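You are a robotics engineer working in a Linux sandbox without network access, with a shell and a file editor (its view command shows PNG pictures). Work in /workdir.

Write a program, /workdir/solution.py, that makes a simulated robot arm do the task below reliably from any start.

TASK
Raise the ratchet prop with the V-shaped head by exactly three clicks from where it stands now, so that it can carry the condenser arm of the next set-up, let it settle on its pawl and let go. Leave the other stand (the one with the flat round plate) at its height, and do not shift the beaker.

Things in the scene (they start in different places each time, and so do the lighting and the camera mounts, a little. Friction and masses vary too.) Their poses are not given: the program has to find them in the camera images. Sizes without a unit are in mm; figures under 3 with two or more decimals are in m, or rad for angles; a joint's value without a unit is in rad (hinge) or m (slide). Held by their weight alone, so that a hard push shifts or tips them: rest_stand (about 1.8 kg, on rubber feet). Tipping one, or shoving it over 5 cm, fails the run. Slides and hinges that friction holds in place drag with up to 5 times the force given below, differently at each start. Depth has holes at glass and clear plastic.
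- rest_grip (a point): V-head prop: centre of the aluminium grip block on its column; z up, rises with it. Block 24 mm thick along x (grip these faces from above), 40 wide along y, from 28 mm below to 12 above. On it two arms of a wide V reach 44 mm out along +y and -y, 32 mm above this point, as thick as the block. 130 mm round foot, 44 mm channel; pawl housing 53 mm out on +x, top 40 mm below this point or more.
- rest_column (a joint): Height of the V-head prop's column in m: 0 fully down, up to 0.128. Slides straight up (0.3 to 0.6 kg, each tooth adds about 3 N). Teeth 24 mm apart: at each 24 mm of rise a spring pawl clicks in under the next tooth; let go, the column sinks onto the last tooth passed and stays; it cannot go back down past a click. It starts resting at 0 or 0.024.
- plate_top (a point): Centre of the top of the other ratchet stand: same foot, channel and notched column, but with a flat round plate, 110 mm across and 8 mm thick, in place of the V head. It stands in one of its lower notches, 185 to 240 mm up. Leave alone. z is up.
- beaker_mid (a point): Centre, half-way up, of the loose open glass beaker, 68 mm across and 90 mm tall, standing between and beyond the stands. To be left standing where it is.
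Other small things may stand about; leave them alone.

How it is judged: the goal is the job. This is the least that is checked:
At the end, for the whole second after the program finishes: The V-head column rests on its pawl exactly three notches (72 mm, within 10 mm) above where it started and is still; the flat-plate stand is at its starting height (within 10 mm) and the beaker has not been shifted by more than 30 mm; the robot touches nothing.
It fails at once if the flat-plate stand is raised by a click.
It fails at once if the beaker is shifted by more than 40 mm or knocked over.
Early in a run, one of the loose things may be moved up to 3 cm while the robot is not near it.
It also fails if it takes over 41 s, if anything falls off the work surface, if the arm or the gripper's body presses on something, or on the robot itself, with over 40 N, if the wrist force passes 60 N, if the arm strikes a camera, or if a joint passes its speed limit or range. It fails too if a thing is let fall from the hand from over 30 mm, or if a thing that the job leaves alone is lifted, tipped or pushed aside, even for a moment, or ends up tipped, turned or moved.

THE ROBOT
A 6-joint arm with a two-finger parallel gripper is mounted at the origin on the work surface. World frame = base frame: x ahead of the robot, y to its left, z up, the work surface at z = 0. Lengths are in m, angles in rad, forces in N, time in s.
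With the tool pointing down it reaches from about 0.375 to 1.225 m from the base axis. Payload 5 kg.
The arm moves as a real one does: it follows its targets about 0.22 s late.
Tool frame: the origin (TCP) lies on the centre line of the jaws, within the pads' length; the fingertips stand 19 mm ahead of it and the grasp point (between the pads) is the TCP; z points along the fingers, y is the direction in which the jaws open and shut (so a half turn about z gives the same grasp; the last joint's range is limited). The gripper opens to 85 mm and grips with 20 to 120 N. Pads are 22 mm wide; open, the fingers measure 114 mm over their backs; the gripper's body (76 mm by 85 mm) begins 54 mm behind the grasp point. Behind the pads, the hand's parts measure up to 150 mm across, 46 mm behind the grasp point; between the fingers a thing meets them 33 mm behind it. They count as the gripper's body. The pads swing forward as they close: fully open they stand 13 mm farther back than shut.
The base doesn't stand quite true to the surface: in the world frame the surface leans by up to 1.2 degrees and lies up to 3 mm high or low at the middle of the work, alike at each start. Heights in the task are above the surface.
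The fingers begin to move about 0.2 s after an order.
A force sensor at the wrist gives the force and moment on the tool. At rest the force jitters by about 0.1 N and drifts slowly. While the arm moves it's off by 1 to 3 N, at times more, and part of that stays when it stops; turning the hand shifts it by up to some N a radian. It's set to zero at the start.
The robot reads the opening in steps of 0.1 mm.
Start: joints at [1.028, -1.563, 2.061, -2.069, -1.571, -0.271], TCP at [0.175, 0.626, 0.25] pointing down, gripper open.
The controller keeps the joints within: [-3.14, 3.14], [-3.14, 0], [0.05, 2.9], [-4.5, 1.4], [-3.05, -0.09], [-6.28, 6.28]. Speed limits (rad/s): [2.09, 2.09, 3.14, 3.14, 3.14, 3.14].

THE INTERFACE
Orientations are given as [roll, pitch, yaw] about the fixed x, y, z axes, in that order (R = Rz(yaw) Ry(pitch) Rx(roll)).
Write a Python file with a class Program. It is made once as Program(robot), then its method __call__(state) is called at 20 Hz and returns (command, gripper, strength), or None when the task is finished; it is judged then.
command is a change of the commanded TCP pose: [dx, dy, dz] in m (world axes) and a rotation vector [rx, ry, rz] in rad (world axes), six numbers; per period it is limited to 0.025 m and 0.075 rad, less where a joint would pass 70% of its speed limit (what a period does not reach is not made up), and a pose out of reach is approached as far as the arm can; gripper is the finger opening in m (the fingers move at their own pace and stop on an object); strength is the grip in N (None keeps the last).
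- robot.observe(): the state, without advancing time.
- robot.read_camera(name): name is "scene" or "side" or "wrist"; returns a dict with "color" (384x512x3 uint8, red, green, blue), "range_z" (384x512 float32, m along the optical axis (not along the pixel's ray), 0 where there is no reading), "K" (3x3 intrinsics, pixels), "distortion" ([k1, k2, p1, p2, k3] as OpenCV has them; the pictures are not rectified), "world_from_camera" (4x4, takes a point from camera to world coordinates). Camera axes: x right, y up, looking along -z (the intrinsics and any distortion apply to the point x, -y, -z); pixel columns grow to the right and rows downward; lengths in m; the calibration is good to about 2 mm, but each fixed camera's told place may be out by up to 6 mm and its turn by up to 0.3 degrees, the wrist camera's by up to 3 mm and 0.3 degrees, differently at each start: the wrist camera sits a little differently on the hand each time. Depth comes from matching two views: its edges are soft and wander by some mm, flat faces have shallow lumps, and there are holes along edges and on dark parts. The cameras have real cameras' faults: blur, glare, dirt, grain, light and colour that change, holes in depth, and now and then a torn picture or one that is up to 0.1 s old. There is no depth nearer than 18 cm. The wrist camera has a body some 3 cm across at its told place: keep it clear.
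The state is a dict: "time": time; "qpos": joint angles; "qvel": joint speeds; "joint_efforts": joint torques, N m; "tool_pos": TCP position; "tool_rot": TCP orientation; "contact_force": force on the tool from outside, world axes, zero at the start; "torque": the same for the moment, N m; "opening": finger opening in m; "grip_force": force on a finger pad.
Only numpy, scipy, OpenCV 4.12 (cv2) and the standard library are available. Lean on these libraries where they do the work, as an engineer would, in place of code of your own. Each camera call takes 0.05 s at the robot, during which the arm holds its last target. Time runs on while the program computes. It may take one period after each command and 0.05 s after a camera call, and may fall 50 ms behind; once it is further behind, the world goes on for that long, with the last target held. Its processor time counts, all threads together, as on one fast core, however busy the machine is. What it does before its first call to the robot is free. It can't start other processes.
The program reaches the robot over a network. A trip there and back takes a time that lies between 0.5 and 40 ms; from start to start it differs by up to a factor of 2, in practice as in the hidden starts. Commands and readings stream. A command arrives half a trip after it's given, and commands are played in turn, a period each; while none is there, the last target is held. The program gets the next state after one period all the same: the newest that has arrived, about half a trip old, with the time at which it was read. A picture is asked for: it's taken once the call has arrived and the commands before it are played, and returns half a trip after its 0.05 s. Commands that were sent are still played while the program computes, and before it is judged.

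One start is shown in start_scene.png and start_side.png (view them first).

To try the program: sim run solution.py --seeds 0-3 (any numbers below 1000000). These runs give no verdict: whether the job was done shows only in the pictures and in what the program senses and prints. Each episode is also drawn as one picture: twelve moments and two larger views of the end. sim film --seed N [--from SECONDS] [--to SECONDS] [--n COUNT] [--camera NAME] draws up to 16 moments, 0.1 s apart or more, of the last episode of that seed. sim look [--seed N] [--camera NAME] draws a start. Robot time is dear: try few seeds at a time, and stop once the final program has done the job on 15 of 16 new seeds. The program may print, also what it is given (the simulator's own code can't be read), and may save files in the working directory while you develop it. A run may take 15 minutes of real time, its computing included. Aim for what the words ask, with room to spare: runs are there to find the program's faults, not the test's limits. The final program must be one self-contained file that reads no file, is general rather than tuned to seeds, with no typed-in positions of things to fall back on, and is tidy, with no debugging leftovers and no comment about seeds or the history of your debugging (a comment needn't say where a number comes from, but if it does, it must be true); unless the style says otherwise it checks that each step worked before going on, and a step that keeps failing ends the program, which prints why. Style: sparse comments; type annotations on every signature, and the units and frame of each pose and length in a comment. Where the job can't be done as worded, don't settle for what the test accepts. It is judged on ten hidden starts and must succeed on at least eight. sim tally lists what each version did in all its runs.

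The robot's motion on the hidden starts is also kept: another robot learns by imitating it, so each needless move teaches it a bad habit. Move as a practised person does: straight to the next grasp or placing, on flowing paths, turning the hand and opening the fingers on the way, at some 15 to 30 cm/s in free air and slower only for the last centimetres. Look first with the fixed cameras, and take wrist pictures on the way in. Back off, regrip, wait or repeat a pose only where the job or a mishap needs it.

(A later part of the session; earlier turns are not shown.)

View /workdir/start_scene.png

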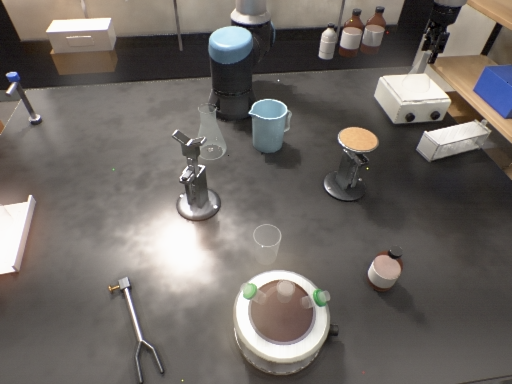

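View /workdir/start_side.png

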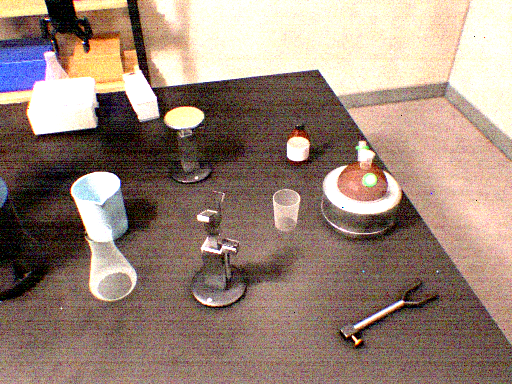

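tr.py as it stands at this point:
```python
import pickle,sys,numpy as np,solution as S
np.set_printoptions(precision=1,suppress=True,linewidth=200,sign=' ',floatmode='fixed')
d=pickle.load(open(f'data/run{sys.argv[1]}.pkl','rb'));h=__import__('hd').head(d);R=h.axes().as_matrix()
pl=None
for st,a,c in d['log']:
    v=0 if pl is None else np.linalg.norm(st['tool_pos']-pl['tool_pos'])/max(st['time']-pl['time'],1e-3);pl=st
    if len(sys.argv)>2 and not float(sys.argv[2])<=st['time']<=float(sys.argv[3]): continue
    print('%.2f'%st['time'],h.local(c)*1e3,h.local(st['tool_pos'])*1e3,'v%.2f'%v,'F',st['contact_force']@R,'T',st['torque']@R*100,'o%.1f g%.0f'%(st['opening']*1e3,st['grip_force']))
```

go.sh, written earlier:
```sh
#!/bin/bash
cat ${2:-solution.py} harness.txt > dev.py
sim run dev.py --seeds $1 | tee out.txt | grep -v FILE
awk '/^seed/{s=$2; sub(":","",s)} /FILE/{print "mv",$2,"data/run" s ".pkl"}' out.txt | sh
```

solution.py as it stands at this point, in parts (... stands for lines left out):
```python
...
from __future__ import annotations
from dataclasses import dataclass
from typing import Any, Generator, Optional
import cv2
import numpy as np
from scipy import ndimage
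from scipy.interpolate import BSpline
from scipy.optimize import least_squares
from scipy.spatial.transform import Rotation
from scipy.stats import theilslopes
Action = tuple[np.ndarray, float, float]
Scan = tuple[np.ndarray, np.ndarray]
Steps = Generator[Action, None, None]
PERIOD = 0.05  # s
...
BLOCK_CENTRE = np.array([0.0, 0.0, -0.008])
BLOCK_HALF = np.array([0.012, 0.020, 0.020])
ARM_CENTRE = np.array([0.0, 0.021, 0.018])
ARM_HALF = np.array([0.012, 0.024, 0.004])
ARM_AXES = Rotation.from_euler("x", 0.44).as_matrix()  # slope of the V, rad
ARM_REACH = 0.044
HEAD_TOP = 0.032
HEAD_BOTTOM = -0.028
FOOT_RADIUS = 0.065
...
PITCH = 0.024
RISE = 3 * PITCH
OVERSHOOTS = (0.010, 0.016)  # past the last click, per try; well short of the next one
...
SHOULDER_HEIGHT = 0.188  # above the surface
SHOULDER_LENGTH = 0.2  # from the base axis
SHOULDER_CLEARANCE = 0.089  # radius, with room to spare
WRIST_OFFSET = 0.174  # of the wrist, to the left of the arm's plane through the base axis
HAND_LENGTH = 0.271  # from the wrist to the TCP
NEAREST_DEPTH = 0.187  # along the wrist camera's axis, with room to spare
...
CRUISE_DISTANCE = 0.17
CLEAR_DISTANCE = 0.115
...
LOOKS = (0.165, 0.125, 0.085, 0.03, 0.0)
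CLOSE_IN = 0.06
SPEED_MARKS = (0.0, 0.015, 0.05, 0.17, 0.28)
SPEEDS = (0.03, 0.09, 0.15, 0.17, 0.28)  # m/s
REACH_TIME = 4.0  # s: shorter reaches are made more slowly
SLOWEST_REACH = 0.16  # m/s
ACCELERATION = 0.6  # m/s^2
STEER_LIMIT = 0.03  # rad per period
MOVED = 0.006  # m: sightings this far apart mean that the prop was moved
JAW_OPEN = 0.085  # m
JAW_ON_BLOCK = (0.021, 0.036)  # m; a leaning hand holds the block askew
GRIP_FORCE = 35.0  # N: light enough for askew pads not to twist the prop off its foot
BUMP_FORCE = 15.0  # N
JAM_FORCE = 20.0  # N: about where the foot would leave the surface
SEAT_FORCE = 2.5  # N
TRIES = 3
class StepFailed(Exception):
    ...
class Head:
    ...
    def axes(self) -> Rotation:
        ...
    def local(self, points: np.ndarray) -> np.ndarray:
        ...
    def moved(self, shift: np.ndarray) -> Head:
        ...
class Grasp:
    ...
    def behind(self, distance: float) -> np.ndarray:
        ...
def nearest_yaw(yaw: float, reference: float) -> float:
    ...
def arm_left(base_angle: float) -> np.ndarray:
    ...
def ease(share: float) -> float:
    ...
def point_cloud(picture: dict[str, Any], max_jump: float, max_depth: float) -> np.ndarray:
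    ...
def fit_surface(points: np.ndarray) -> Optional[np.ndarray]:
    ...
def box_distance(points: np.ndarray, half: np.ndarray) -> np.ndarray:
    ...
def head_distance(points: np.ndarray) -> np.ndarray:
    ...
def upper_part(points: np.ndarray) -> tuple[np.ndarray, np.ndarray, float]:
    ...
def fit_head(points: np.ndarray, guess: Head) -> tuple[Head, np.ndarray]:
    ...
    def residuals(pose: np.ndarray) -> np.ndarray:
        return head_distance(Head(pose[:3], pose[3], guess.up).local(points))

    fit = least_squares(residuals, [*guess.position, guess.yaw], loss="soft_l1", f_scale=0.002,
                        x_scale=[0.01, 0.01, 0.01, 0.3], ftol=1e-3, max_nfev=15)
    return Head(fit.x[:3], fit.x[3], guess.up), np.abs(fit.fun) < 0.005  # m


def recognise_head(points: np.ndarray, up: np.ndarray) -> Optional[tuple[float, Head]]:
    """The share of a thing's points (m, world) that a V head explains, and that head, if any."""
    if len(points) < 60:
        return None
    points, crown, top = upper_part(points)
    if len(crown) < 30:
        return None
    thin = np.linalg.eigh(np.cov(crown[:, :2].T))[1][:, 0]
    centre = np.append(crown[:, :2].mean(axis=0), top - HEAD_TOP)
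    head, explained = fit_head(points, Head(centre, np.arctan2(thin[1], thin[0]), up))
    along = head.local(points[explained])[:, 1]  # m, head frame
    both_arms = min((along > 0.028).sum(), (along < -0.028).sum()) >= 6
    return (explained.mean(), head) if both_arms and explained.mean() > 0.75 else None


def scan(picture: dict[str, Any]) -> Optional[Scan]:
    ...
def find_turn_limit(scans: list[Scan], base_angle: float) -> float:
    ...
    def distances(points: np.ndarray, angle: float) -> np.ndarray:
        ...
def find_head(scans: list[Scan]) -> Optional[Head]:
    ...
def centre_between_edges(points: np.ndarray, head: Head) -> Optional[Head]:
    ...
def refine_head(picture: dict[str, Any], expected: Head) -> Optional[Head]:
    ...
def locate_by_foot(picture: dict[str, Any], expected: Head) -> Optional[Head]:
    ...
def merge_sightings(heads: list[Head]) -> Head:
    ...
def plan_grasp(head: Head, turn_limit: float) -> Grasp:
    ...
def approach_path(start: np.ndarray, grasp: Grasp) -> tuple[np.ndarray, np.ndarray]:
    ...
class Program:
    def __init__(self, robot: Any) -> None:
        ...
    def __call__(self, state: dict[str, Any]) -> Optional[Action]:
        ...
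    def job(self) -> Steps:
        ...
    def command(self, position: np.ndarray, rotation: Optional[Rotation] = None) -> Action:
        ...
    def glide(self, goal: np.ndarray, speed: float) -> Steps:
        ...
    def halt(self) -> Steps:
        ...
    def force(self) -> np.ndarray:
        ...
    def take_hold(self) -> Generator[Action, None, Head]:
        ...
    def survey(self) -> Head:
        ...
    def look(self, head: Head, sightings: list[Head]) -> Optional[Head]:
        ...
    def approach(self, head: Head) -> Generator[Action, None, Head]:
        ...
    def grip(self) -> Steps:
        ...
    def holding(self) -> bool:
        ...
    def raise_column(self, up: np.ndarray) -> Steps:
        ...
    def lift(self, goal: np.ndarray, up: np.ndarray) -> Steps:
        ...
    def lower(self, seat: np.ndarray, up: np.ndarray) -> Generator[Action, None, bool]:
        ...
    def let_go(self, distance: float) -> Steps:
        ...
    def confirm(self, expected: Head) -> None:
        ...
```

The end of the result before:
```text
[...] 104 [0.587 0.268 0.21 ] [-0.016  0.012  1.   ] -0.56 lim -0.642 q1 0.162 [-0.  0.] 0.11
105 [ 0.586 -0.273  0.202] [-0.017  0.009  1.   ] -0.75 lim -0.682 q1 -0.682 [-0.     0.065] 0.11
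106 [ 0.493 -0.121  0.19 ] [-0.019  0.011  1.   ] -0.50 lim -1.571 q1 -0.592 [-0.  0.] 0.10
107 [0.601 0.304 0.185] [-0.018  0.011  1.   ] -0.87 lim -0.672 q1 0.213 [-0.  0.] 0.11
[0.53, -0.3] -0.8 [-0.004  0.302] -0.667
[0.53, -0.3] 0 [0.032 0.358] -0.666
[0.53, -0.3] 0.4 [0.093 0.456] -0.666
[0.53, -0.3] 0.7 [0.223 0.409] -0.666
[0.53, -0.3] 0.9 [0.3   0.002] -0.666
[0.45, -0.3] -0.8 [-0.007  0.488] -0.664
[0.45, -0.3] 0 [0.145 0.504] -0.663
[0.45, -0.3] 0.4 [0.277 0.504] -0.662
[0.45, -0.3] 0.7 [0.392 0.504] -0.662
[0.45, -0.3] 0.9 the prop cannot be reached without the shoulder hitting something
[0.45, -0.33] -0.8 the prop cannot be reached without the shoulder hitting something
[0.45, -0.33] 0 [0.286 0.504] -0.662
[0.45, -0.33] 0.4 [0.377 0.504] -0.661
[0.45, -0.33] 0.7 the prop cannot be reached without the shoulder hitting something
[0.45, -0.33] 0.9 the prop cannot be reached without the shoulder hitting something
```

```bash
cd /workdir; export OMP_NUM_THREADS=1; printf 'import solution as S\ndef head(d): return S.Head(*d["head"])\n' > hd.py
cat > sm.py <<'E'
import pickle,sys,numpy as np,solution as S,hd
for s in sys.argv[1:]:
    d=pickle.load(open(f'data/run{s}.pkl','rb'));h=hd.head(d);L=d['log']
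    G=[l[0] for l in L if l[1] is not None and l[1][1]==0];t=np.median([g['contact_force'] for g in G[:6]],0)
    first=next(g['opening'] for g in G if np.linalg.norm(g['contact_force']-t)>3.5 or g['grip_force']>2)
    gr=S.plan_grasp(h,d['lim']);z=[(g['tool_pos']-gr.position)@h.up for g in G]
    W=[p[2] for p in d['pics'] if p[0]=='wrist'];T=[p[1] for p in d['pics'] if p[0]=='wrist']
    fin=S.refine_head(W[-1],h.moved(.072*h.up)); ft=[S.locate_by_foot(w,h) for w in W[:5]]
    print(s,'yaw %.2f'%h.yaw,'lim %.3f q1min %.3f'%(d['lim'],min(l[0]['qpos'][0] for l in L)),'lean',np.round(h.local(gr.behind(1))[:2],2),'head',[int(S.refine_head(w,h) is not None) for w in W[:5]],'foot',[r and int(np.linalg.norm(r.position-h.position)*1e3) for r in ft],'t5 %.1f touch %.0f held %.1f peak %.1f pull %.1f'%(T[4],first*1e3,G[-1]['opening']*1e3,max(z)*1e3,max(t[2]-g['contact_force'][2] for g in G)),'end',fin and (np.round(h.local(fin.position)*1e3,1),round(float(fin.yaw-h.yaw),3)))
E
for s in 100 4 109; do ./go.sh $s; done; python3 sm.py 100 4 109; sim tally | tail -1; python3 tr.py 100 5.6 9.3 | awk 'NR%2'; cp $(ls -t pics/film_*_100.png|head -1) pics/c.png;  cp $(sim film --seed 100 --from 5.6 --to 9.2 --n 8 --camera side | cut -d' ' -f2) pics/a.png
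```

View /workdir/pics/c.png

View /workdir/pics/a.png

```text
seed 100: ran (10.49 s, 0.06 s of it while the program computed)
  peaks (forces smoothed over 0.04 s; joint_speed as a share of its limit): {'wrist_N': 11.33, 'joint_speed': 0.32}
  printed:
    The pawl took the weight 72.3 mm above the start.
    Done: the released head shows 72 mm higher.
seed 100 drawn, picture: /workdir/pics/film_37_100.png
1 run
seed 4: ran (10.49 s, 0.06 s of it while the program computed)
  peaks (forces smoothed over 0.04 s; joint_speed as a share of its limit): {'wrist_N': 8.52, 'joint_speed': 0.34}
  printed:
    The pawl took the weight 72.3 mm above the start.
    Done: the released head shows 72 mm higher.
seed 4 drawn, picture: /workdir/pics/film_38_4.png
1 run
seed 109: ran (10.2 s, 0.24 s of it while the program computed)
  peaks (forces smoothed over 0.04 s; joint_speed as a share of its limit): {'wrist_N': 11.16, 'joint_speed': 0.19}
  printed:
    The pawl took the weight 72.0 mm above the start.
    Done: the released head shows 72 mm higher.
seed 109 drawn, picture: /workdir/pics/film_39_109.png
1 run
100 yaw 0.69 lim -0.672 q1min -0.668 lean [0.21 0.41] head [1, 1, 1, 0, 0] foot [2, 2, 0, 0, 2] t5 5.2 touch 29 held 26.4 peak 79.8 pull 11.5 end (array([ 0.2,  0.5, 72.2]), -0.02)
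4 yaw 0.78 lim -0.652 q1min -0.650 lean [0.19 0.24] head [1, 1, 1, 0, 0] foot [0, 2, 0, 0, 0] t5 5.2 touch 26 held 26.2 peak 80.1 pull 10.1 end (array([ 0.2,  0.5, 72.2]), -0.009)
109 yaw 0.22 lim -0.642 q1min 0.255 lean [-0. -0.] head [1, 1, 1, 0, 0] foot [16, 16, 1, 1, 0] t5 4.9 touch 29 held 23.5 peak 79.9 pull 11.6 end (array([ 0.6,  0.2, 72.4]), 0.021)
The program as it stands hasn't run.
5.62 [  1.5   2.9  12.2] [  1.5   3.0  12.4] v0.00 F [ 2.4  0.3  0.9] T [ 86.8 -44.5   2.9] o73.9 g0
5.72 [  1.5   2.9  12.2] [  1.5   2.9  12.3] v0.00 F [ 2.5  0.4  0.8] T [ 87.7 -44.1   2.9] o59.8 g0
5.83 [  1.5   2.9  12.2] [  1.5   2.9  12.2] v0.00 F [ 2.5  0.5  0.9] T [ 88.3 -44.6   2.1] o44.7 g0
5.92 [  1.5   2.9  12.2] [  1.4   2.9  12.2] v0.00 F [-1.9  2.5  4.4] T [ 97.7  97.4 -58.3] o29.0 g3
6.03 [  1.5   2.9  13.6] [  1.5   2.8  12.4] v0.00 F [ 1.0  3.7  5.0] T [133.4 -29.7   2.6] o26.7 g32
6.12 [  1.5   2.9  17.7] [  1.5   2.8  12.5] v0.00 F [ 1.0  3.1  3.6] T [135.8 -37.7   4.4] o26.7 g32
6.22 [  1.5   2.9  24.2] [  1.4   3.1  12.9] v0.01 F [ 2.5  0.3 -5.7] T [ 146.5 -117.3   20.8] o26.6 g32
6.33 [  1.5   2.9  32.7] [  1.5   3.4  15.1] v0.03 F [ 3.0 -1.1 -7.1] T [ 127.4 -141.4   25.9] o26.5 g32
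6.42 [  1.5   2.9  42.6] [  1.4   3.4  19.8] v0.05 F [ 2.4 -1.1 -7.5] T [ 131.9 -141.7   24.6] o26.5 g32
6.53 [  1.5   2.9  53.2] [  1.4   3.5  26.5] v0.07 F [  2.2  -0.8 -10.4] T [ 164.6 -162.0   18.7] o26.4 g32
6.62 [  1.5   2.9  63.8] [  1.4   3.4  35.1] v0.09 F [ 2.2  0.3 -7.0] T [ 164.8 -133.4    7.4] o26.4 g32
6.72 [  1.5   2.9  73.7] [  1.5   3.3  45.0] v0.10 F [ 3.2 -0.1 -8.1] T [ 174.7 -136.6    5.7] o26.4 g32
6.83 [  1.5   2.9  82.2] [  1.5   3.4  54.9] v0.10 F [ 2.0 -0.6 -8.8] T [ 165.4 -138.2    9.5] o26.4 g32
6.92 [  1.5   2.9  88.7] [  1.5   3.3  65.3] v0.10 F [ 2.7  1.7 -7.6] T [ 176.8 -134.6    7.4] o26.4 g32
7.03 [  1.5   2.9  92.8] [  1.5   3.4  74.2] v0.08 F [  2.3   0.4 -10.5] T [ 188.0 -156.6   11.2] o26.4 g32
7.12 [  1.5   2.9  94.2] [  1.5   3.3  81.9] v0.07 F [ 2.7  0.3 -7.6] T [ 165.9 -133.0    7.0] o26.4 g32
7.22 [  1.5   2.9  93.5] [  1.5   3.2  87.8] v0.05 F [ 2.9  0.6 -6.8] T [ 168.6 -130.1    4.4] o26.4 g32
7.33 [  1.5   2.9  91.6] [  1.5   3.3  91.0] v0.03 F [ 2.1  0.5 -6.6] T [ 164.4 -126.3    7.1] o26.4 g32
7.42 [  1.5   2.9  89.0] [  1.5   3.3  92.0] v0.01 F [ 2.2  0.6 -6.9] T [ 161.8 -125.9    4.4] o26.4 g32
7.53 [  1.5   2.9  86.3] [  1.5   3.1  91.6] v0.01 F [ 2.5  1.8 -1.9] T [ 140.7 -100.0    0.7] o26.4 g33
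7.62 [  1.5   2.9  84.4] [  1.5   3.1  90.0] v0.02 F [ 2.2  1.1 -2.1] T [ 144.3 -102.3   -0.3] o26.4 g33
7.72 [  1.5   2.9  83.7] [  1.5   3.1  87.7] v0.02 F [ 2.7  1.6 -2.3] T [ 146.0 -101.6    0.3] o26.4 g33
7.83 [  1.5   2.9  83.7] [  1.5   3.2  85.6] v0.02 F [ 2.6  1.7 -2.1] T [ 145.1 -102.3    0.9] o26.4 g33
7.92 [  1.5   3.0  84.5] [  1.5   3.0  84.5] v0.01 F [ 2.4  3.2  4.5] T [110.4 -67.4  -4.9] o26.4 g34
8.03 [  1.5   3.0  84.5] [  1.5   2.7  84.5] v0.00 F [ 2.6  3.9  6.9] T [101.4 -50.0  -6.7] o26.4 g35
8.12 [  1.5   3.0  84.5] [  1.6   2.8  84.5] v0.00 F [ 2.4  3.4  4.0] T [117.8 -65.5  -4.1] o26.4 g34
8.22 [  2.5   5.0  89.0] [  1.5   3.0  84.4] v0.00 F [ 2.4  0.1  1.1] T [ 88.8 -46.3   0.9] o38.4 g0
8.32 [   5.5   10.8  101.4] [  1.5   3.2  84.6] v0.00 F [ 2.1 -0.3  0.6] T [ 89.2 -44.0   1.8] o53.2 g0
8.43 [   9.8   19.2  119.8] [  2.2   4.5  87.4] v0.04 F [ 2.2 -0.9 -1.1] T [ 86.0 -46.6   3.7] o67.8 g0
8.53 [  14.8   29.0  140.9] [  4.1   8.2  95.4] v0.11 F [ 2.9 -1.1 -0.2] T [ 88.7 -44.5   2.8] o81.2 g0
8.62 [  19.6   38.3  161.1] [   7.5   14.4  109.3] v0.17 F [ 1.7 -0.6 -0.7] T [ 86.4 -44.5   4.3] o85.0 g0
8.72 [  23.3   45.6  176.9] [  11.8   22.4  127.3] v0.21 F [ 3.3 -1.0  0.9] T [ 86.7 -43.9   2.4] o85.0 g0
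8.82 [  25.3   49.5  185.6] [  16.4   31.0  146.6] v0.22 F [ 0.9 -1.3 -0.5] T [ 86.6 -44.6   2.4] o85.0 g0
8.93 [  25.6   50.0  186.7] [  20.5   38.9  163.9] v0.18 F [ 2.8  1.4  3.1] T [ 86.8 -43.8   2.5] o85.0 g0
9.03 [  25.6   50.0  186.7] [  23.3   44.7  176.4] v0.12 F [ 1.5  0.1  2.3] T [ 88.4 -44.4   3.3] o85.0 g0
9.12 [  25.6   50.0  186.7] [  24.7   47.8  182.7] v0.06 F [ 1.6  1.1  0.6] T [ 88.8 -45.6   1.5] o85.0 g0
```

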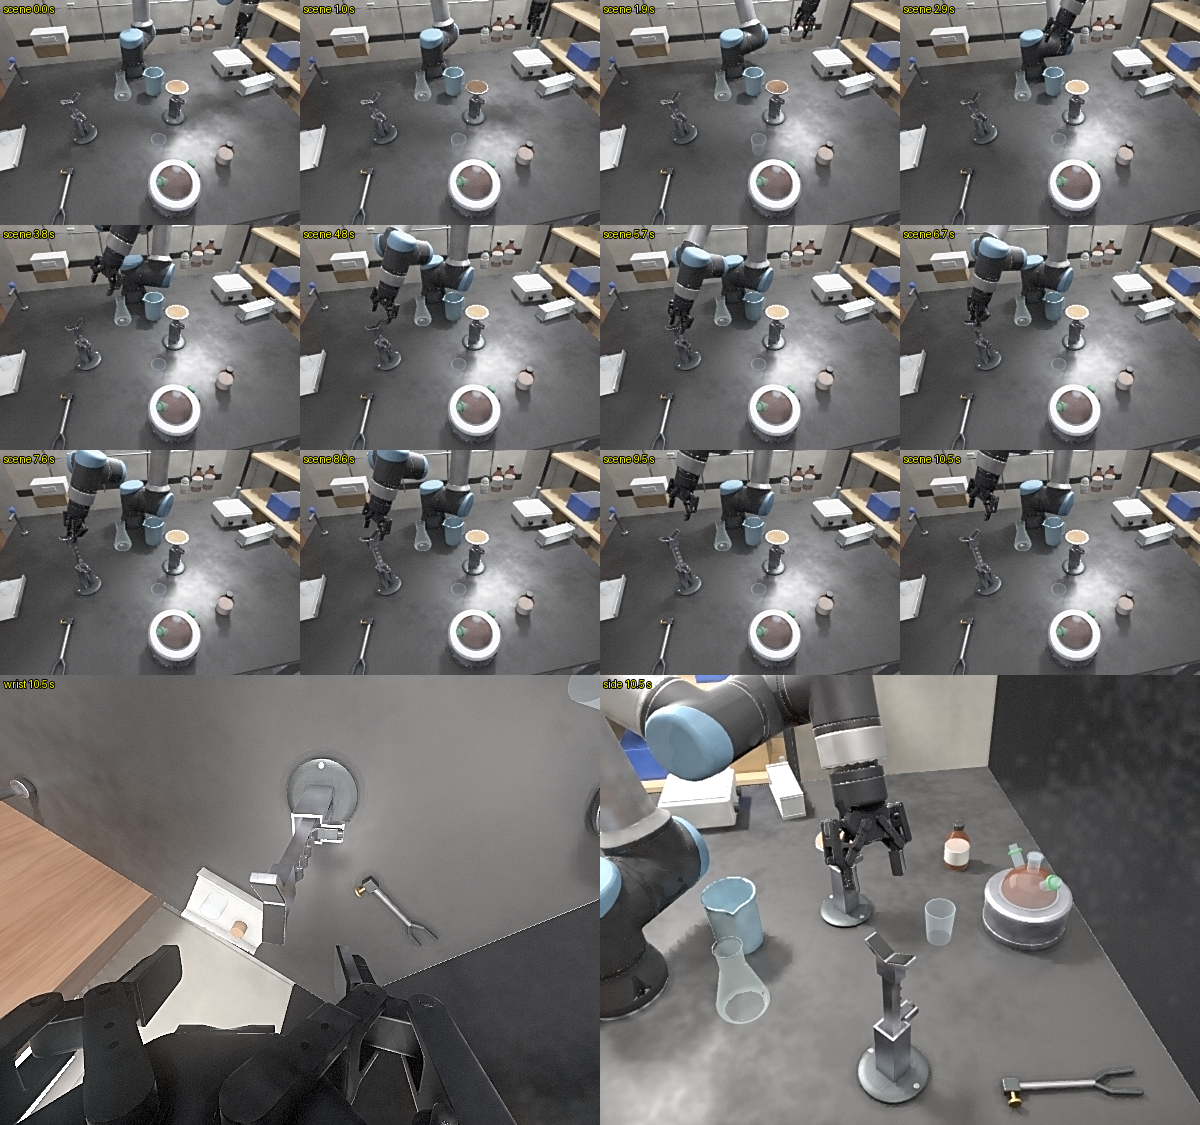

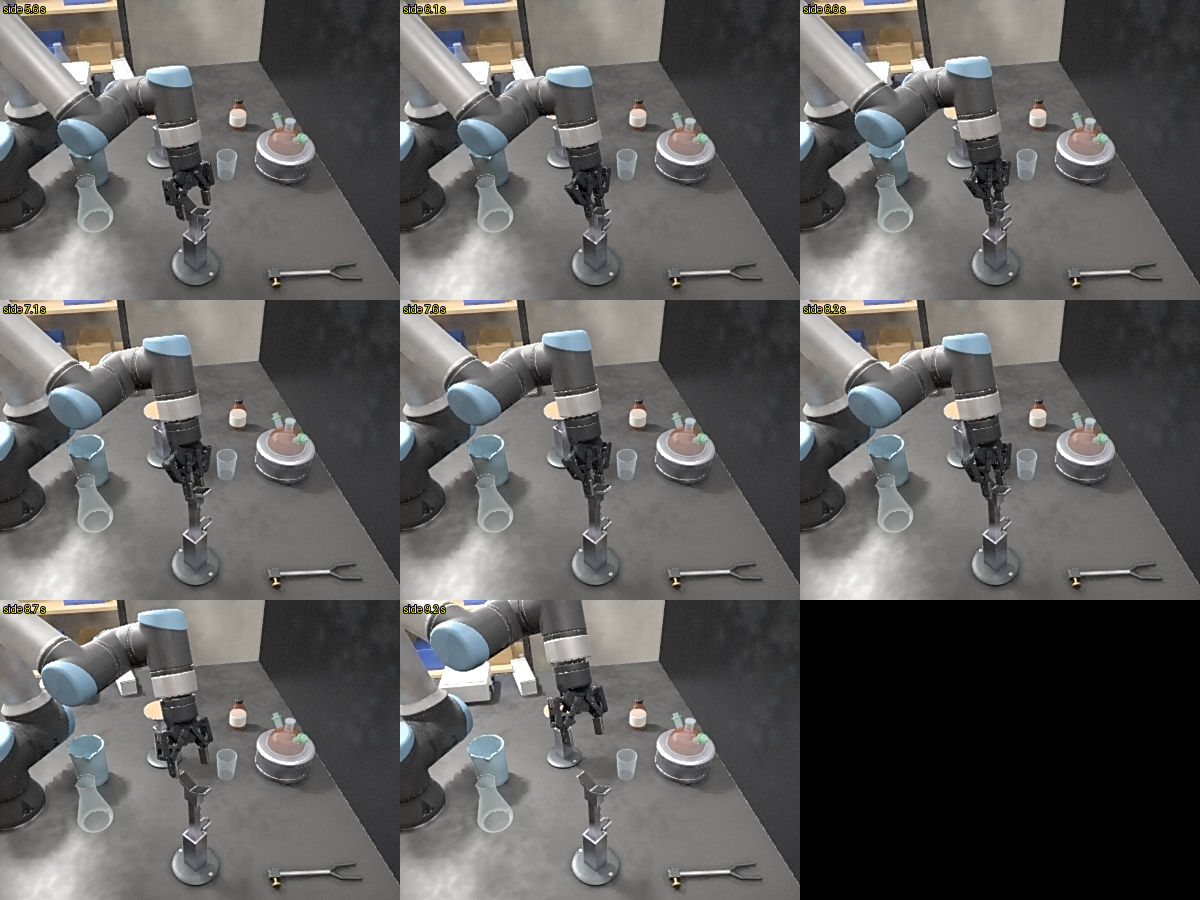

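```bash
cd /workdir; export OMP_NUM_THREADS=1; sim tally | tail -2; cat > f.py <<'E'
import pickle,numpy as np,solution as S,cv2
np.set_printoptions(precision=3,suppress=True)
d=pickle.load(open('data/run109.pkl','rb'));P=[p for p in d['pics'] if p[0]!='wrist'];print([(p[0],p[1]) for p in P],d['head'])
f=S.fit_head
def g(p,q):
    h,e=f(p,q);a=h.local(p[e])[:,1];print('   ',len(p),h.position,'%.2f'%h.yaw,round(e.mean(),2),(a>.028).sum(),(a<-.028).sum());return h,e
S.fit_head=g
for i in range(0,len(P),2):
    sc=[S.scan(p[2]) for p in P[i:i+2]]
    for k in (sc,sc[:1],sc[1:]): print(i,S.find_head(k) is not None)
t=[]
for p in P:
    c=p[2];z=c['range_z']; dz=cv2.applyColorMap(np.clip((z-0.6)*255,0,255).astype('u1'),cv2.COLORMAP_TURBO); dz[z==0]=0;t.append(np.vstack([c['color'][...,::-1],dz]))
cv2.imwrite('pics/a.png',np.hstack(t))
E
python3 f.py
```

View /workdir/pics/a.png

```text
version 8, dev.py: 3 runs, on seeds 4,100,109; peak wrist force 11 N, highest fall 0 mm, largest shift of a thing to be left alone 0 mm
The program as it stands hasn't run.
[('scene', 0.0), ('side', 0.0), ('scene', 0.0), ('side', 0.0)] (array([0.482, 0.303, 0.211]), 0.21900938259543778, array([-0.018,  0.007,  1.   ]))
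    548 [-0.618 -0.612  0.183] 2.84 0.03 1 3
    497 [-0.619  0.522  0.135] -3.36 0.08 11 7
    370 [-0.385 -0.585  0.146] -3.13 0.08 9 10
    75 [ 0.039 -0.728  0.146] -1.47 1.0 1 40
    484 [0.491 0.314 0.213] -2.80 0.97 49 1
    642 [ 0.546 -0.174  0.188] -1.24 0.32 47 34
    80 [0.856 0.009 0.164] -1.79 0.95 0 0
0 False
    542 [-0.619 -0.612  0.182] 2.89 0.03 2 5
    497 [-0.619  0.519  0.135] -3.38 0.07 10 5
    370 [-0.385 -0.585  0.146] -3.13 0.08 9 10
    75 [ 0.039 -0.734  0.147] -1.61 0.99 1 40
    311 [0.49  0.314 0.212] -2.81 0.98 38 1
    474 [ 0.552 -0.17   0.189] -3.00 0.32 34 29
0 False
    180 [0.491 0.313 0.212] -2.80 0.92 12 0
    540 [ 0.543 -0.176  0.188] 2.28 0.33 32 39
0 False
    536 [-0.615 -0.619  0.184] 2.96 0.03 5 3
    648 [-0.618  0.412  0.139] 2.93 0.1 10 8
    340 [-0.618  0.783  0.128] -2.85 0.18 11 12
    389 [-0.384 -0.585  0.147] -3.18 0.1 10 13
    75 [ 0.036 -0.734  0.149] -1.75 0.87 0 34
    60 [0.13  0.654 0.251] -2.26 0.87 0 0
    482 [0.49  0.315 0.212] -2.86 0.97 63 7
    628 [ 0.544 -0.175  0.188] -1.52 0.33 51 41
    77 [0.857 0.01  0.164] -1.62 0.99 0 0
2 True
    533 [-0.615 -0.628  0.185] 2.95 0.04 2 5
    648 [-0.618  0.412  0.138] 2.93 0.1 10 8
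    340 [-0.619  0.783  0.127] -2.86 0.18 12 12
    389 [-0.384 -0.585  0.147] -3.18 0.1 10 13
    75 [ 0.037 -0.734  0.149] -1.75 0.87 0 36
    316 [0.49  0.315 0.211] -2.89 1.0 43 5
    491 [ 0.547 -0.169  0.188] -2.07 0.31 38 29
2 False
    169 [0.49  0.317 0.214] -2.86 0.92 20 2
    510 [ 0.542 -0.177  0.188] -1.50 0.34 42 32
2 False
```

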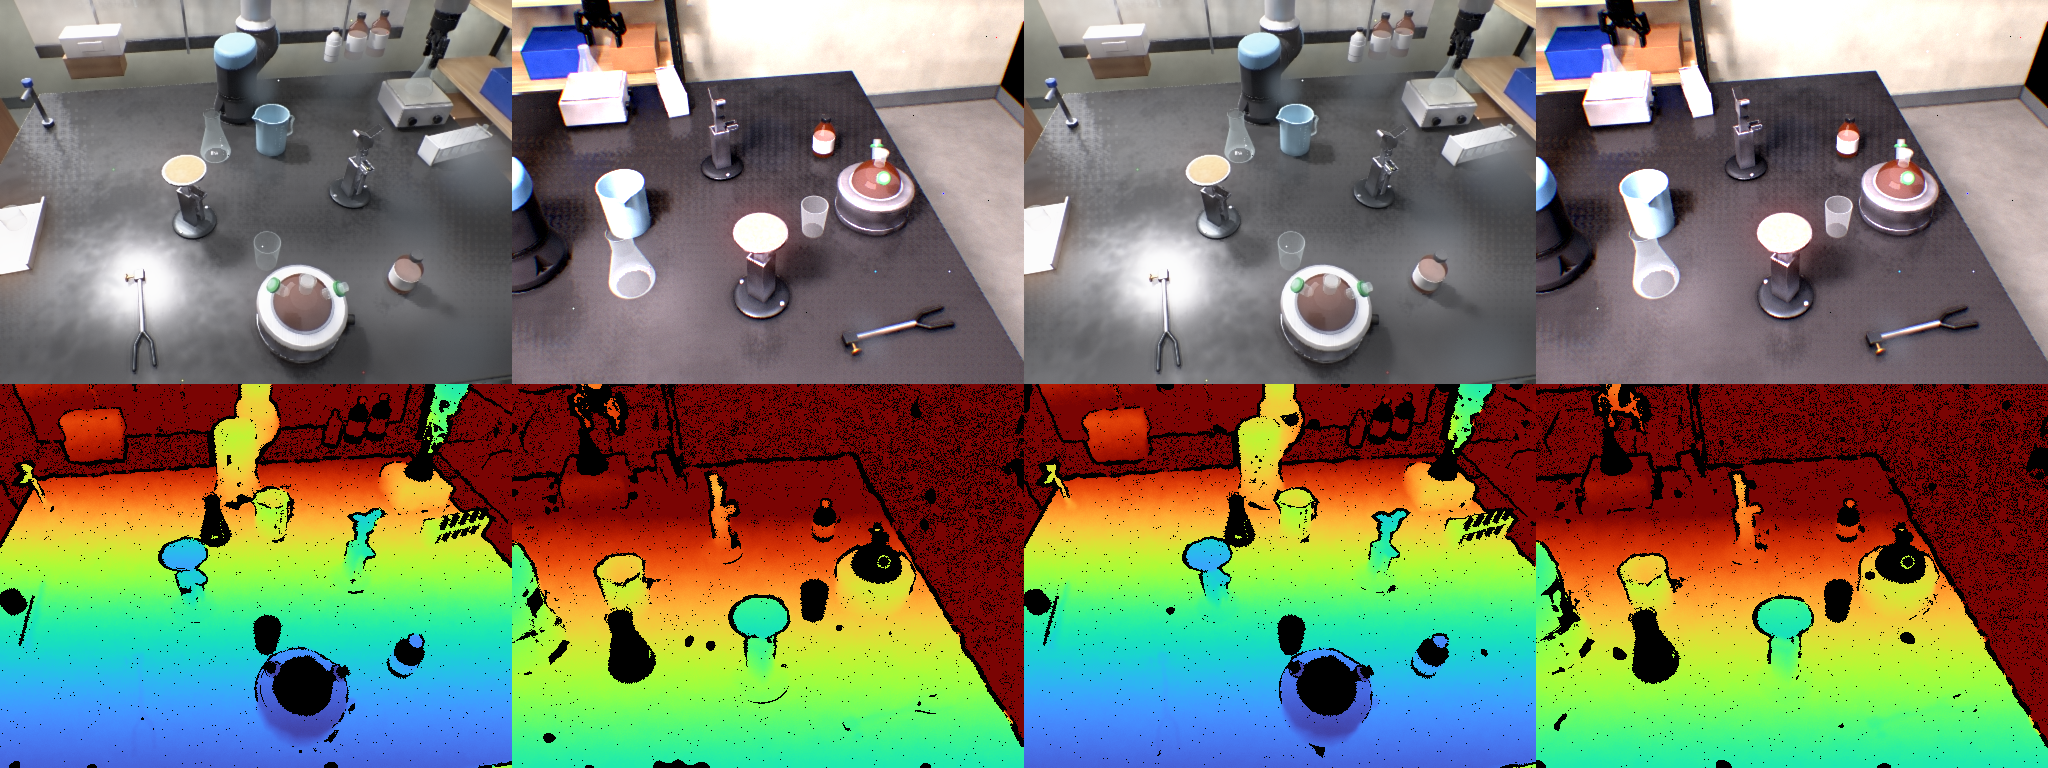

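```bash
cd /workdir; export OMP_NUM_THREADS=1; python3 - <<'E'
s=open('solution.py').read()
def rep(a,b):
    global s
    assert a in s,a
    s=s.replace(a,b)
rep('''Optional[tuple[float, Head]]:
    """The share of a thing's points (m, world) that a V head explains, and that head, if any."""
    if len(points) < 60:''','''Optional[tuple[int, Head]]:
    """If a thing's points (m, world) show a V head: how many of them it explains, and the head."""
    if len(points) < 130:''')
rep('''    along = head.local(points[explained])[:, 1]  # m, head frame
    both_arms = min((along > 0.028).sum(), (along < -0.028).sum()) >= 6
    return (explained.mean(), head) if both_arms and explained.mean() > 0.75 else None
''','''    _, along, height = head.local(points[explained]).T  # m, head frame
    arms_and_block = (np.abs(along) > 0.026).sum() >= 10 and (height < 0.005).sum() >= 30
    return (explained.sum(), head) if arms_and_block and explained.mean() > 0.75 else None
''')
open('solution.py','w').write(s)
E
cat > f.py <<'E'
import pickle,glob,numpy as np,solution as S
f=S.fit_head;C=[]
def g(p,q):
    h,e=f(p,q);l=h.local(p[e]);C.append((h,e.sum(),e.mean(),(abs(l[:,1])>.026).sum(),(l[:,2]<.005).sum()));return h,e
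S.fit_head=g;T=[];F=[];n=0
for fn in glob.glob('data/run*.pkl')+glob.glob('data/s?.pkl'):
    d=pickle.load(open(fn,'rb'));P=[p[2] for p in d['pics'] if p[0]!='wrist'] if 'pics' in d else [d['scene'][0],d['side'][0],d['scene'][1],d['side'][1]]
    for i in range(0,len(P),2):
        C.clear();h=S.find_head([S.scan(p) for p in P[i:i+2]]);n+=1
        if h is None or not(.4<h.position[0]<.66 and abs(h.position[1])<.35):print('BAD',fn,i)
        for c in C:(T if c[0] is h else F).append(c[1:])
T=np.array(T);F=np.array(F);print(n,'true min',T.min(0),'others best share',F[np.argsort(-F[:,1])[:4]])
E
python3 f.py; awk 'length>100' solution.py; md5sum solution.py; ./go.sh 200-207 | grep -v -e drawn -e printed; python3 sm.py $(seq 200 207); sim tally | tail -2
```

```text
36 true min [344.           0.85606061  60.          91.        ] others best share [[ 60.           0.42553191  30.           0.        ]
 [207.           0.34731544  95.           1.        ]
 [ 48.           0.34532374  21.           0.        ]
 [213.           0.34189406  97.           1.        ]]
1c964571a65305684551327bd780f0f9  solution.py
seed 200: ran (10.6 s, 0.07 s of it while the program computed)
  peaks (forces smoothed over 0.04 s; joint_speed as a share of its limit): {'wrist_N': 11.01, 'joint_speed': 0.32}
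    The pawl took the weight 71.8 mm above the start.
    Done: the released head shows 72 mm higher.
seed 201: ran (9.89 s, 0.06 s of it while the program computed)
  peaks (forces smoothed over 0.04 s; joint_speed as a share of its limit): {'wrist_N': 9.9, 'joint_speed': 0.15}
    The pawl took the weight 72.0 mm above the start.
    Done: the released head shows 72 mm higher.
seed 202: ran (9.99 s, 0.07 s of it while the program computed)
  peaks (forces smoothed over 0.04 s; joint_speed as a share of its limit): {'wrist_N': 10.18, 'joint_speed': 0.16}
    The pawl took the weight 72.2 mm above the start.
    Done: the released head shows 72 mm higher.
seed 203: ran (10.44 s, 0.06 s of it while the program computed)
  peaks (forces smoothed over 0.04 s; joint_speed as a share of its limit): {'wrist_N': 10.23, 'joint_speed': 0.32}
    The pawl took the weight 71.8 mm above the start.
    Done: the released head shows 72 mm higher.
seed 204: ran (9.9 s, 0.07 s of it while the program computed)
  peaks (forces smoothed over 0.04 s; joint_speed as a share of its limit): {'wrist_N': 11.32, 'joint_speed': 0.14}
    The pawl took the weight 72.3 mm above the start.
    Done: the released head shows 72 mm higher.
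seed 205: ran (9.98 s, 0.05 s of it while the program computed)
  peaks (forces smoothed over 0.04 s; joint_speed as a share of its limit): {'wrist_N': 9.92, 'joint_speed': 0.24}
    The pawl took the weight 72.3 mm above the start.
    Done: the released head shows 72 mm higher.
seed 206: ran (10.08 s, 0.05 s of it while the program computed)
  peaks (forces smoothed over 0.04 s; joint_speed as a share of its limit): {'wrist_N': 10.6, 'joint_speed': 0.17}
    The pawl took the weight 72.2 mm above the start.
    Done: the released head shows 72 mm higher.
seed 207: ran (10.44 s, 0.06 s of it while the program computed)
  peaks (forces smoothed over 0.04 s; joint_speed as a share of its limit): {'wrist_N': 10.39, 'joint_speed': 0.35}
    The pawl took the weight 72.3 mm above the start.
    Done: the released head shows 72 mm higher.
8 run
200 yaw 0.01 lim -0.682 q1min -0.630 lean [-0.  0.] head [1, 1, 1, 0, 0] foot [2, 2, 0, 0, 0] t5 5.2 touch 24 held 23.5 peak 80.2 pull 11.3 end (array([-0.3,  0.1, 71.8]), 0.008)
201 yaw -0.49 lim -1.571 q1min 0.133 lean [-0. -0.] head [1, 1, 1, 0, 0] foot [21, 21, 0, 1, 0] t5 4.5 touch 24 held 23.5 peak 80.4 pull 9.7 end (array([ 0.1,  0.5, 72. ]), -0.001)
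202 yaw -0.60 lim -0.702 q1min 0.167 lean [-0. -0.] head [1, 1, 1, 0, 0] foot [0, 0, 0, 0, 0] t5 4.7 touch 24 held 23.5 peak 80.2 pull 10.7 end (array([-0.3, -0.3, 72.3]), 0.019)
203 yaw -0.49 lim -0.702 q1min -0.702 lean [0.   0.09] head [1, 1, 1, 0, 0] foot [0, 2, 0, 0, 2] t5 5.1 touch 23 held 23.3 peak 80.3 pull 9.9 end (array([ 0.3,  0.1, 71.9]), -0.006)
204 yaw -0.50 lim -0.682 q1min 0.174 lean [-0.  0.] head [1, 1, 1, 0, 0] foot [0, 0, 1, 1, 0] t5 4.6 touch 23 held 23.4 peak 80.1 pull 12.0 end (array([-1.2,  0.1, 72.3]), 0.004)
205 yaw 0.43 lim -1.571 q1min 0.073 lean [-0. -0.] head [1, 1, 1, 0, 0] foot [1, 2, 1, 1, 1] t5 4.7 touch 23 held 23.4 peak 80.4 pull 10.2 end (array([-0.2,  0.2, 72.2]), -0.008)
206 yaw -0.31 lim -0.672 q1min 0.059 lean [-0.  0.] head [1, 1, 1, 0, 0] foot [1, 2, 1, 0, 0] t5 4.8 touch 24 held 23.5 peak 80.3 pull 10.6 end (array([ 0.1,  0.1, 72.3]), 0.005)
207 yaw -0.85 lim -1.571 q1min -0.745 lean [-0.  0.] head [1, 1, 1, 0, 0] foot [2, 0, 2, 2, 2] t5 5.1 touch 23 held 23.4 peak 80.3 pull 10.1 end (array([-1.1, -0. , 72.3]), 0.001)
version 9, dev.py: 8 runs, on seeds 200-207; peak wrist force 11 N, highest fall 0 mm, largest shift of a thing to be left alone 0 mm
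The program as it stands hasn't run.
```

```bash
cd /workdir; md5sum solution.py; sim run solution.py --seeds 208-215 | grep -v -e drawn -e printed; sim tally | tail -2; python3 - <<'E'
import cv2,glob,numpy as np,ast,re
t=[]
for s in range(200,216):
    im=cv2.imread(glob.glob(f'pics/film_*_{s}.png')[0]); t.append(np.hstack([im[:225,:300],im[450:675,900:],cv2.resize(im[675:,600:],(300,225),interpolation=cv2.INTER_AREA)]))
cv2.imwrite('pics/all.png',np.vstack([np.hstack(t[i:i+2]) for i in range(0,len(t),2)]))
s=open('solution.py').read()
print('unused',[n for n in re.findall(r'^([A-Z_]+) =',s,re.M)+re.findall(r'def ([a-z]\w+)',s) if len(re.findall(r'\b'+n+r'\b',s))<2])
print('unannotated',[f.name for f in ast.walk(ast.parse(s)) if isinstance(f,ast.FunctionDef) and (f.returns is None or any(a.annotation is None and a.arg!='self' for a in f.args.args))])
E
```

View /workdir/pics/all.png

```text
1c964571a65305684551327bd780f0f9  solution.py
seed 208: ran (10.15 s, 0.07 s of it while the program computed)
  peaks (forces smoothed over 0.04 s; joint_speed as a share of its limit): {'wrist_N': 10.58, 'joint_speed': 0.18}
    The pawl took the weight 71.9 mm above the start.
    Done: the released head shows 72 mm higher.
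seed 209: ran (10.53 s, 0.06 s of it while the program computed)
  peaks (forces smoothed over 0.04 s; joint_speed as a share of its limit): {'wrist_N': 10.34, 'joint_speed': 0.32}
    The pawl took the weight 72.1 mm above the start.
    Done: the released head shows 72 mm higher.
seed 210: ran (10.65 s, 0.07 s of it while the program computed)
  peaks (forces smoothed over 0.04 s; joint_speed as a share of its limit): {'wrist_N': 7.83, 'joint_speed': 0.39}
    The pawl took the weight 72.0 mm above the start.
    Done: the released head shows 72 mm higher.
seed 211: ran (10.43 s)
  peaks (forces smoothed over 0.04 s; joint_speed as a share of its limit): {'wrist_N': 11.03, 'joint_speed': 0.35}
    The pawl took the weight 72.0 mm above the start.
    Done: the released head shows 72 mm higher.
seed 212: ran (10.57 s, 0.05 s of it while the program computed)
  peaks (forces smoothed over 0.04 s; joint_speed as a share of its limit): {'wrist_N': 8.14, 'joint_speed': 0.29}
    The pawl took the weight 72.0 mm above the start.
    Done: the released head shows 72 mm higher.
seed 213: ran (10.03 s, 0.05 s of it while the program computed)
  peaks (forces smoothed over 0.04 s; joint_speed as a share of its limit): {'wrist_N': 10.73, 'joint_speed': 0.18}
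    The pawl took the weight 72.1 mm above the start.
    Done: the released head shows 72 mm higher.
seed 214: ran (9.88 s, 0.05 s of it while the program computed)
  peaks (forces smoothed over 0.04 s; joint_speed as a share of its limit): {'wrist_N': 11.57, 'joint_speed': 0.26}
    The pawl took the weight 72.2 mm above the start.
    Done: the released head shows 72 mm higher.
seed 215: ran (9.97 s, 0.06 s of it while the program computed)
  peaks (forces smoothed over 0.04 s; joint_speed as a share of its limit): {'wrist_N': 11.0, 'joint_speed': 0.15}
    The pawl took the weight 72.1 mm above the start.
    Done: the released head shows 72 mm higher.
8 run
version 9, dev.py: 8 runs, on seeds 200-207; peak wrist force 11 N, highest fall 0 mm, largest shift of a thing to be left alone 0 mm
version 10, solution.py as it stands: 8 runs, on seeds 208-215; peak wrist force 12 N, highest fall 0 mm, largest shift of a thing to be left alone 0 mm
unused []
unannotated []
```

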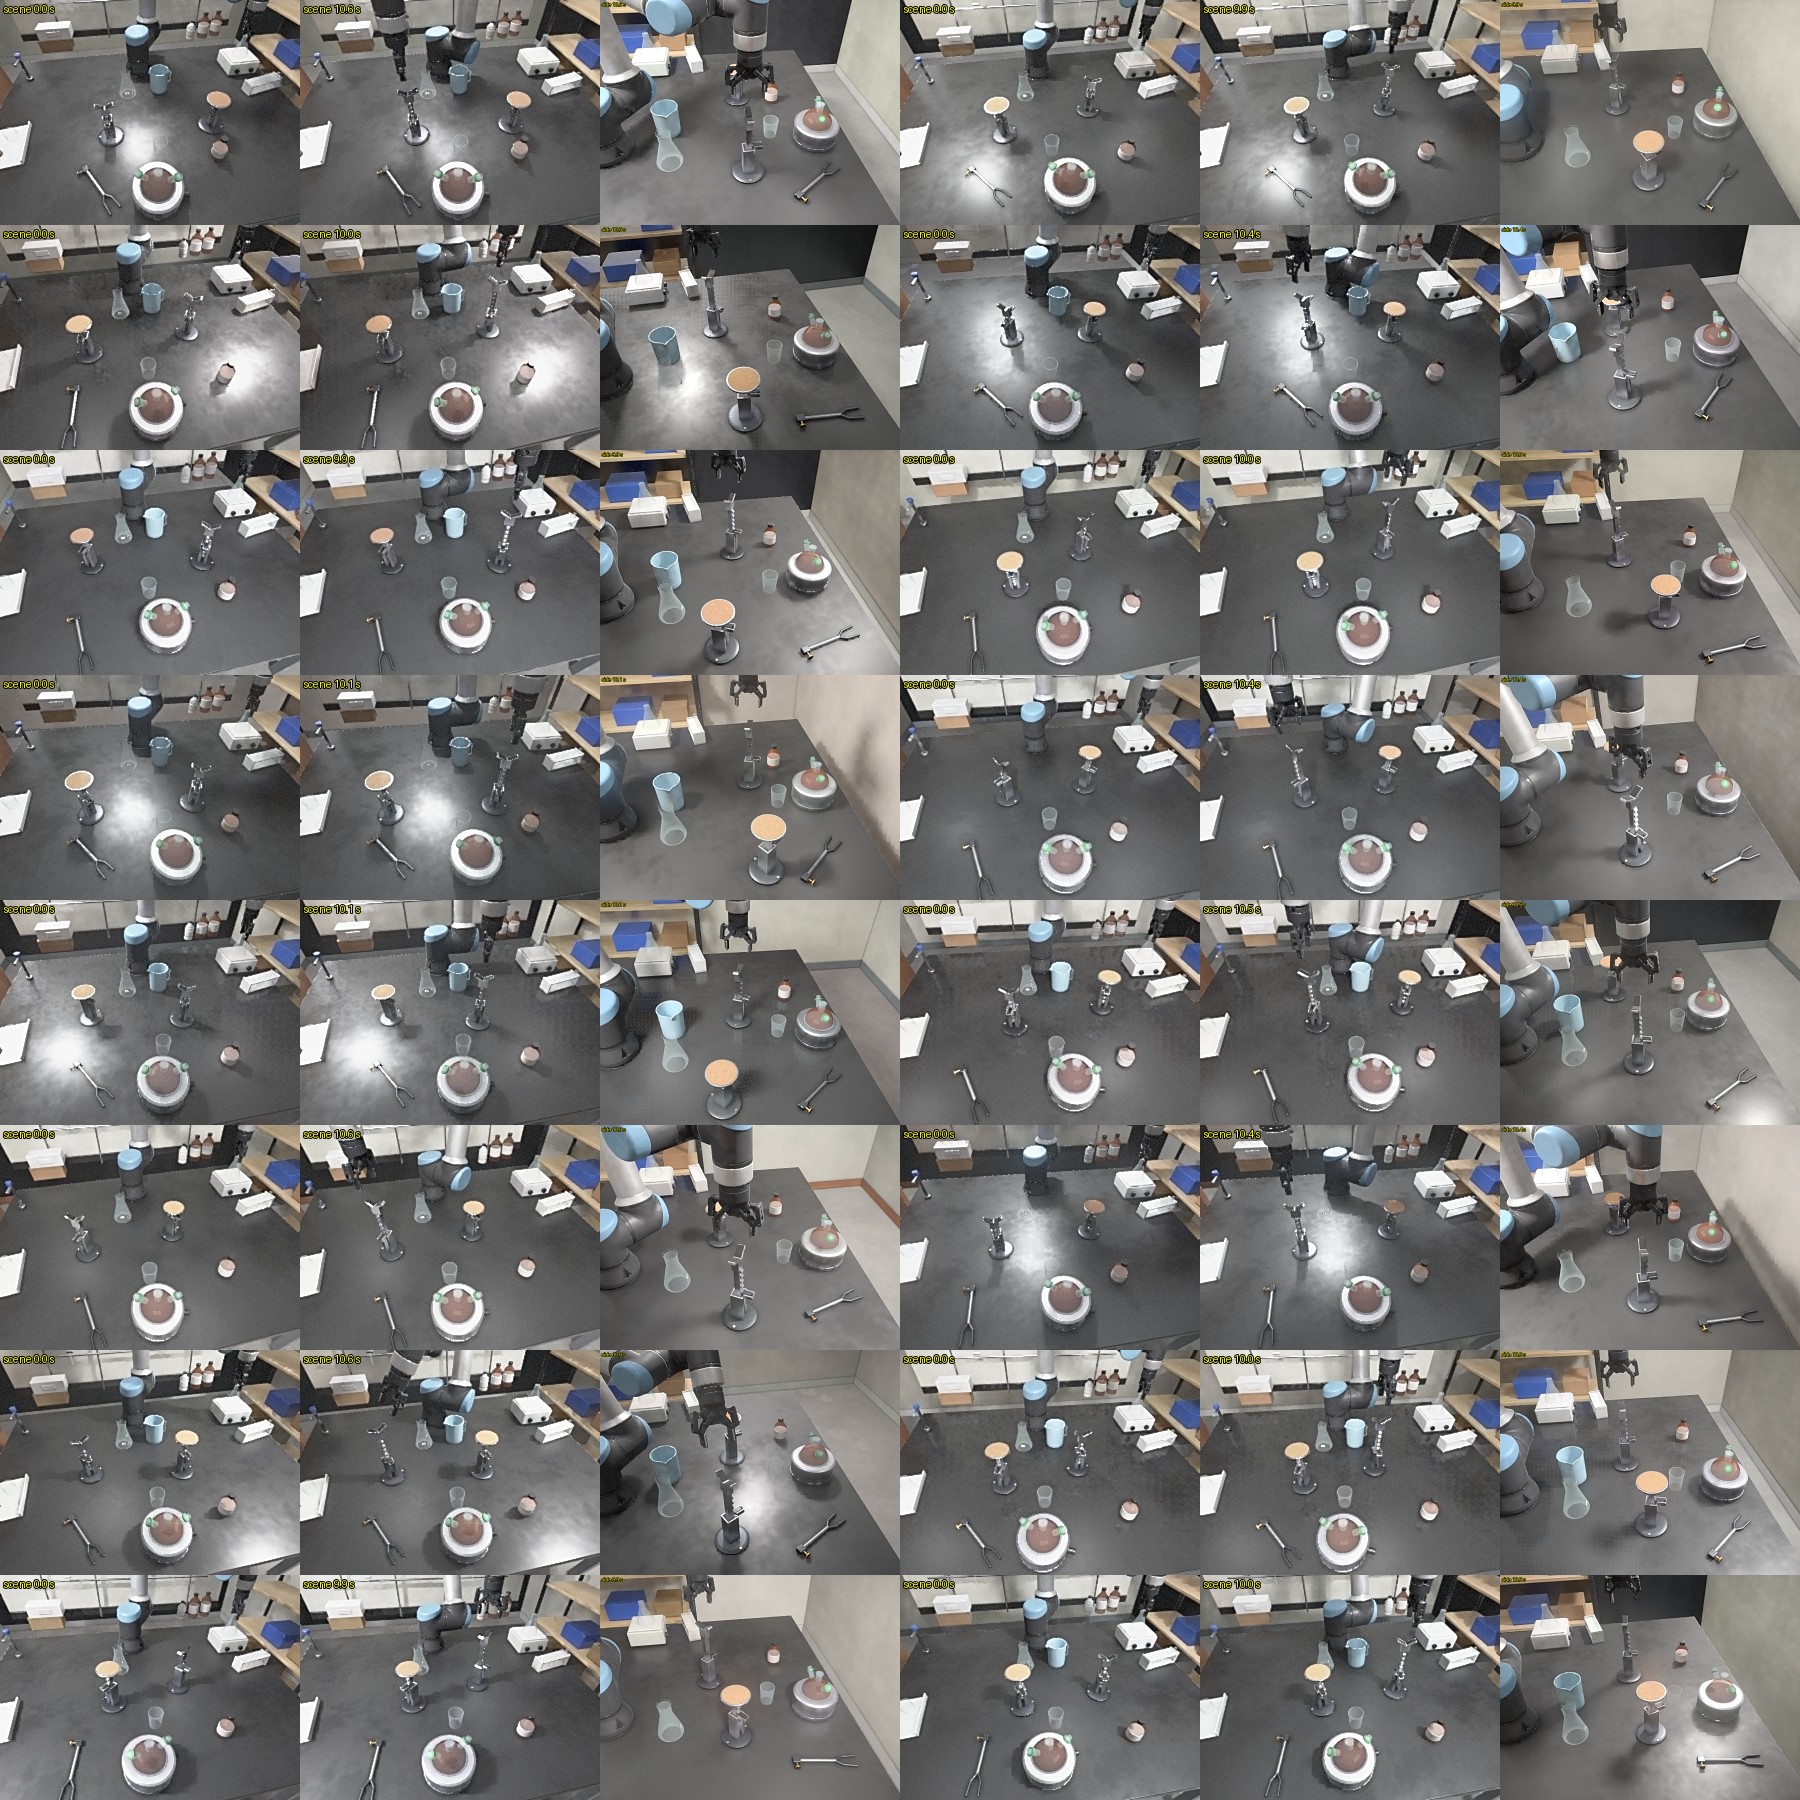

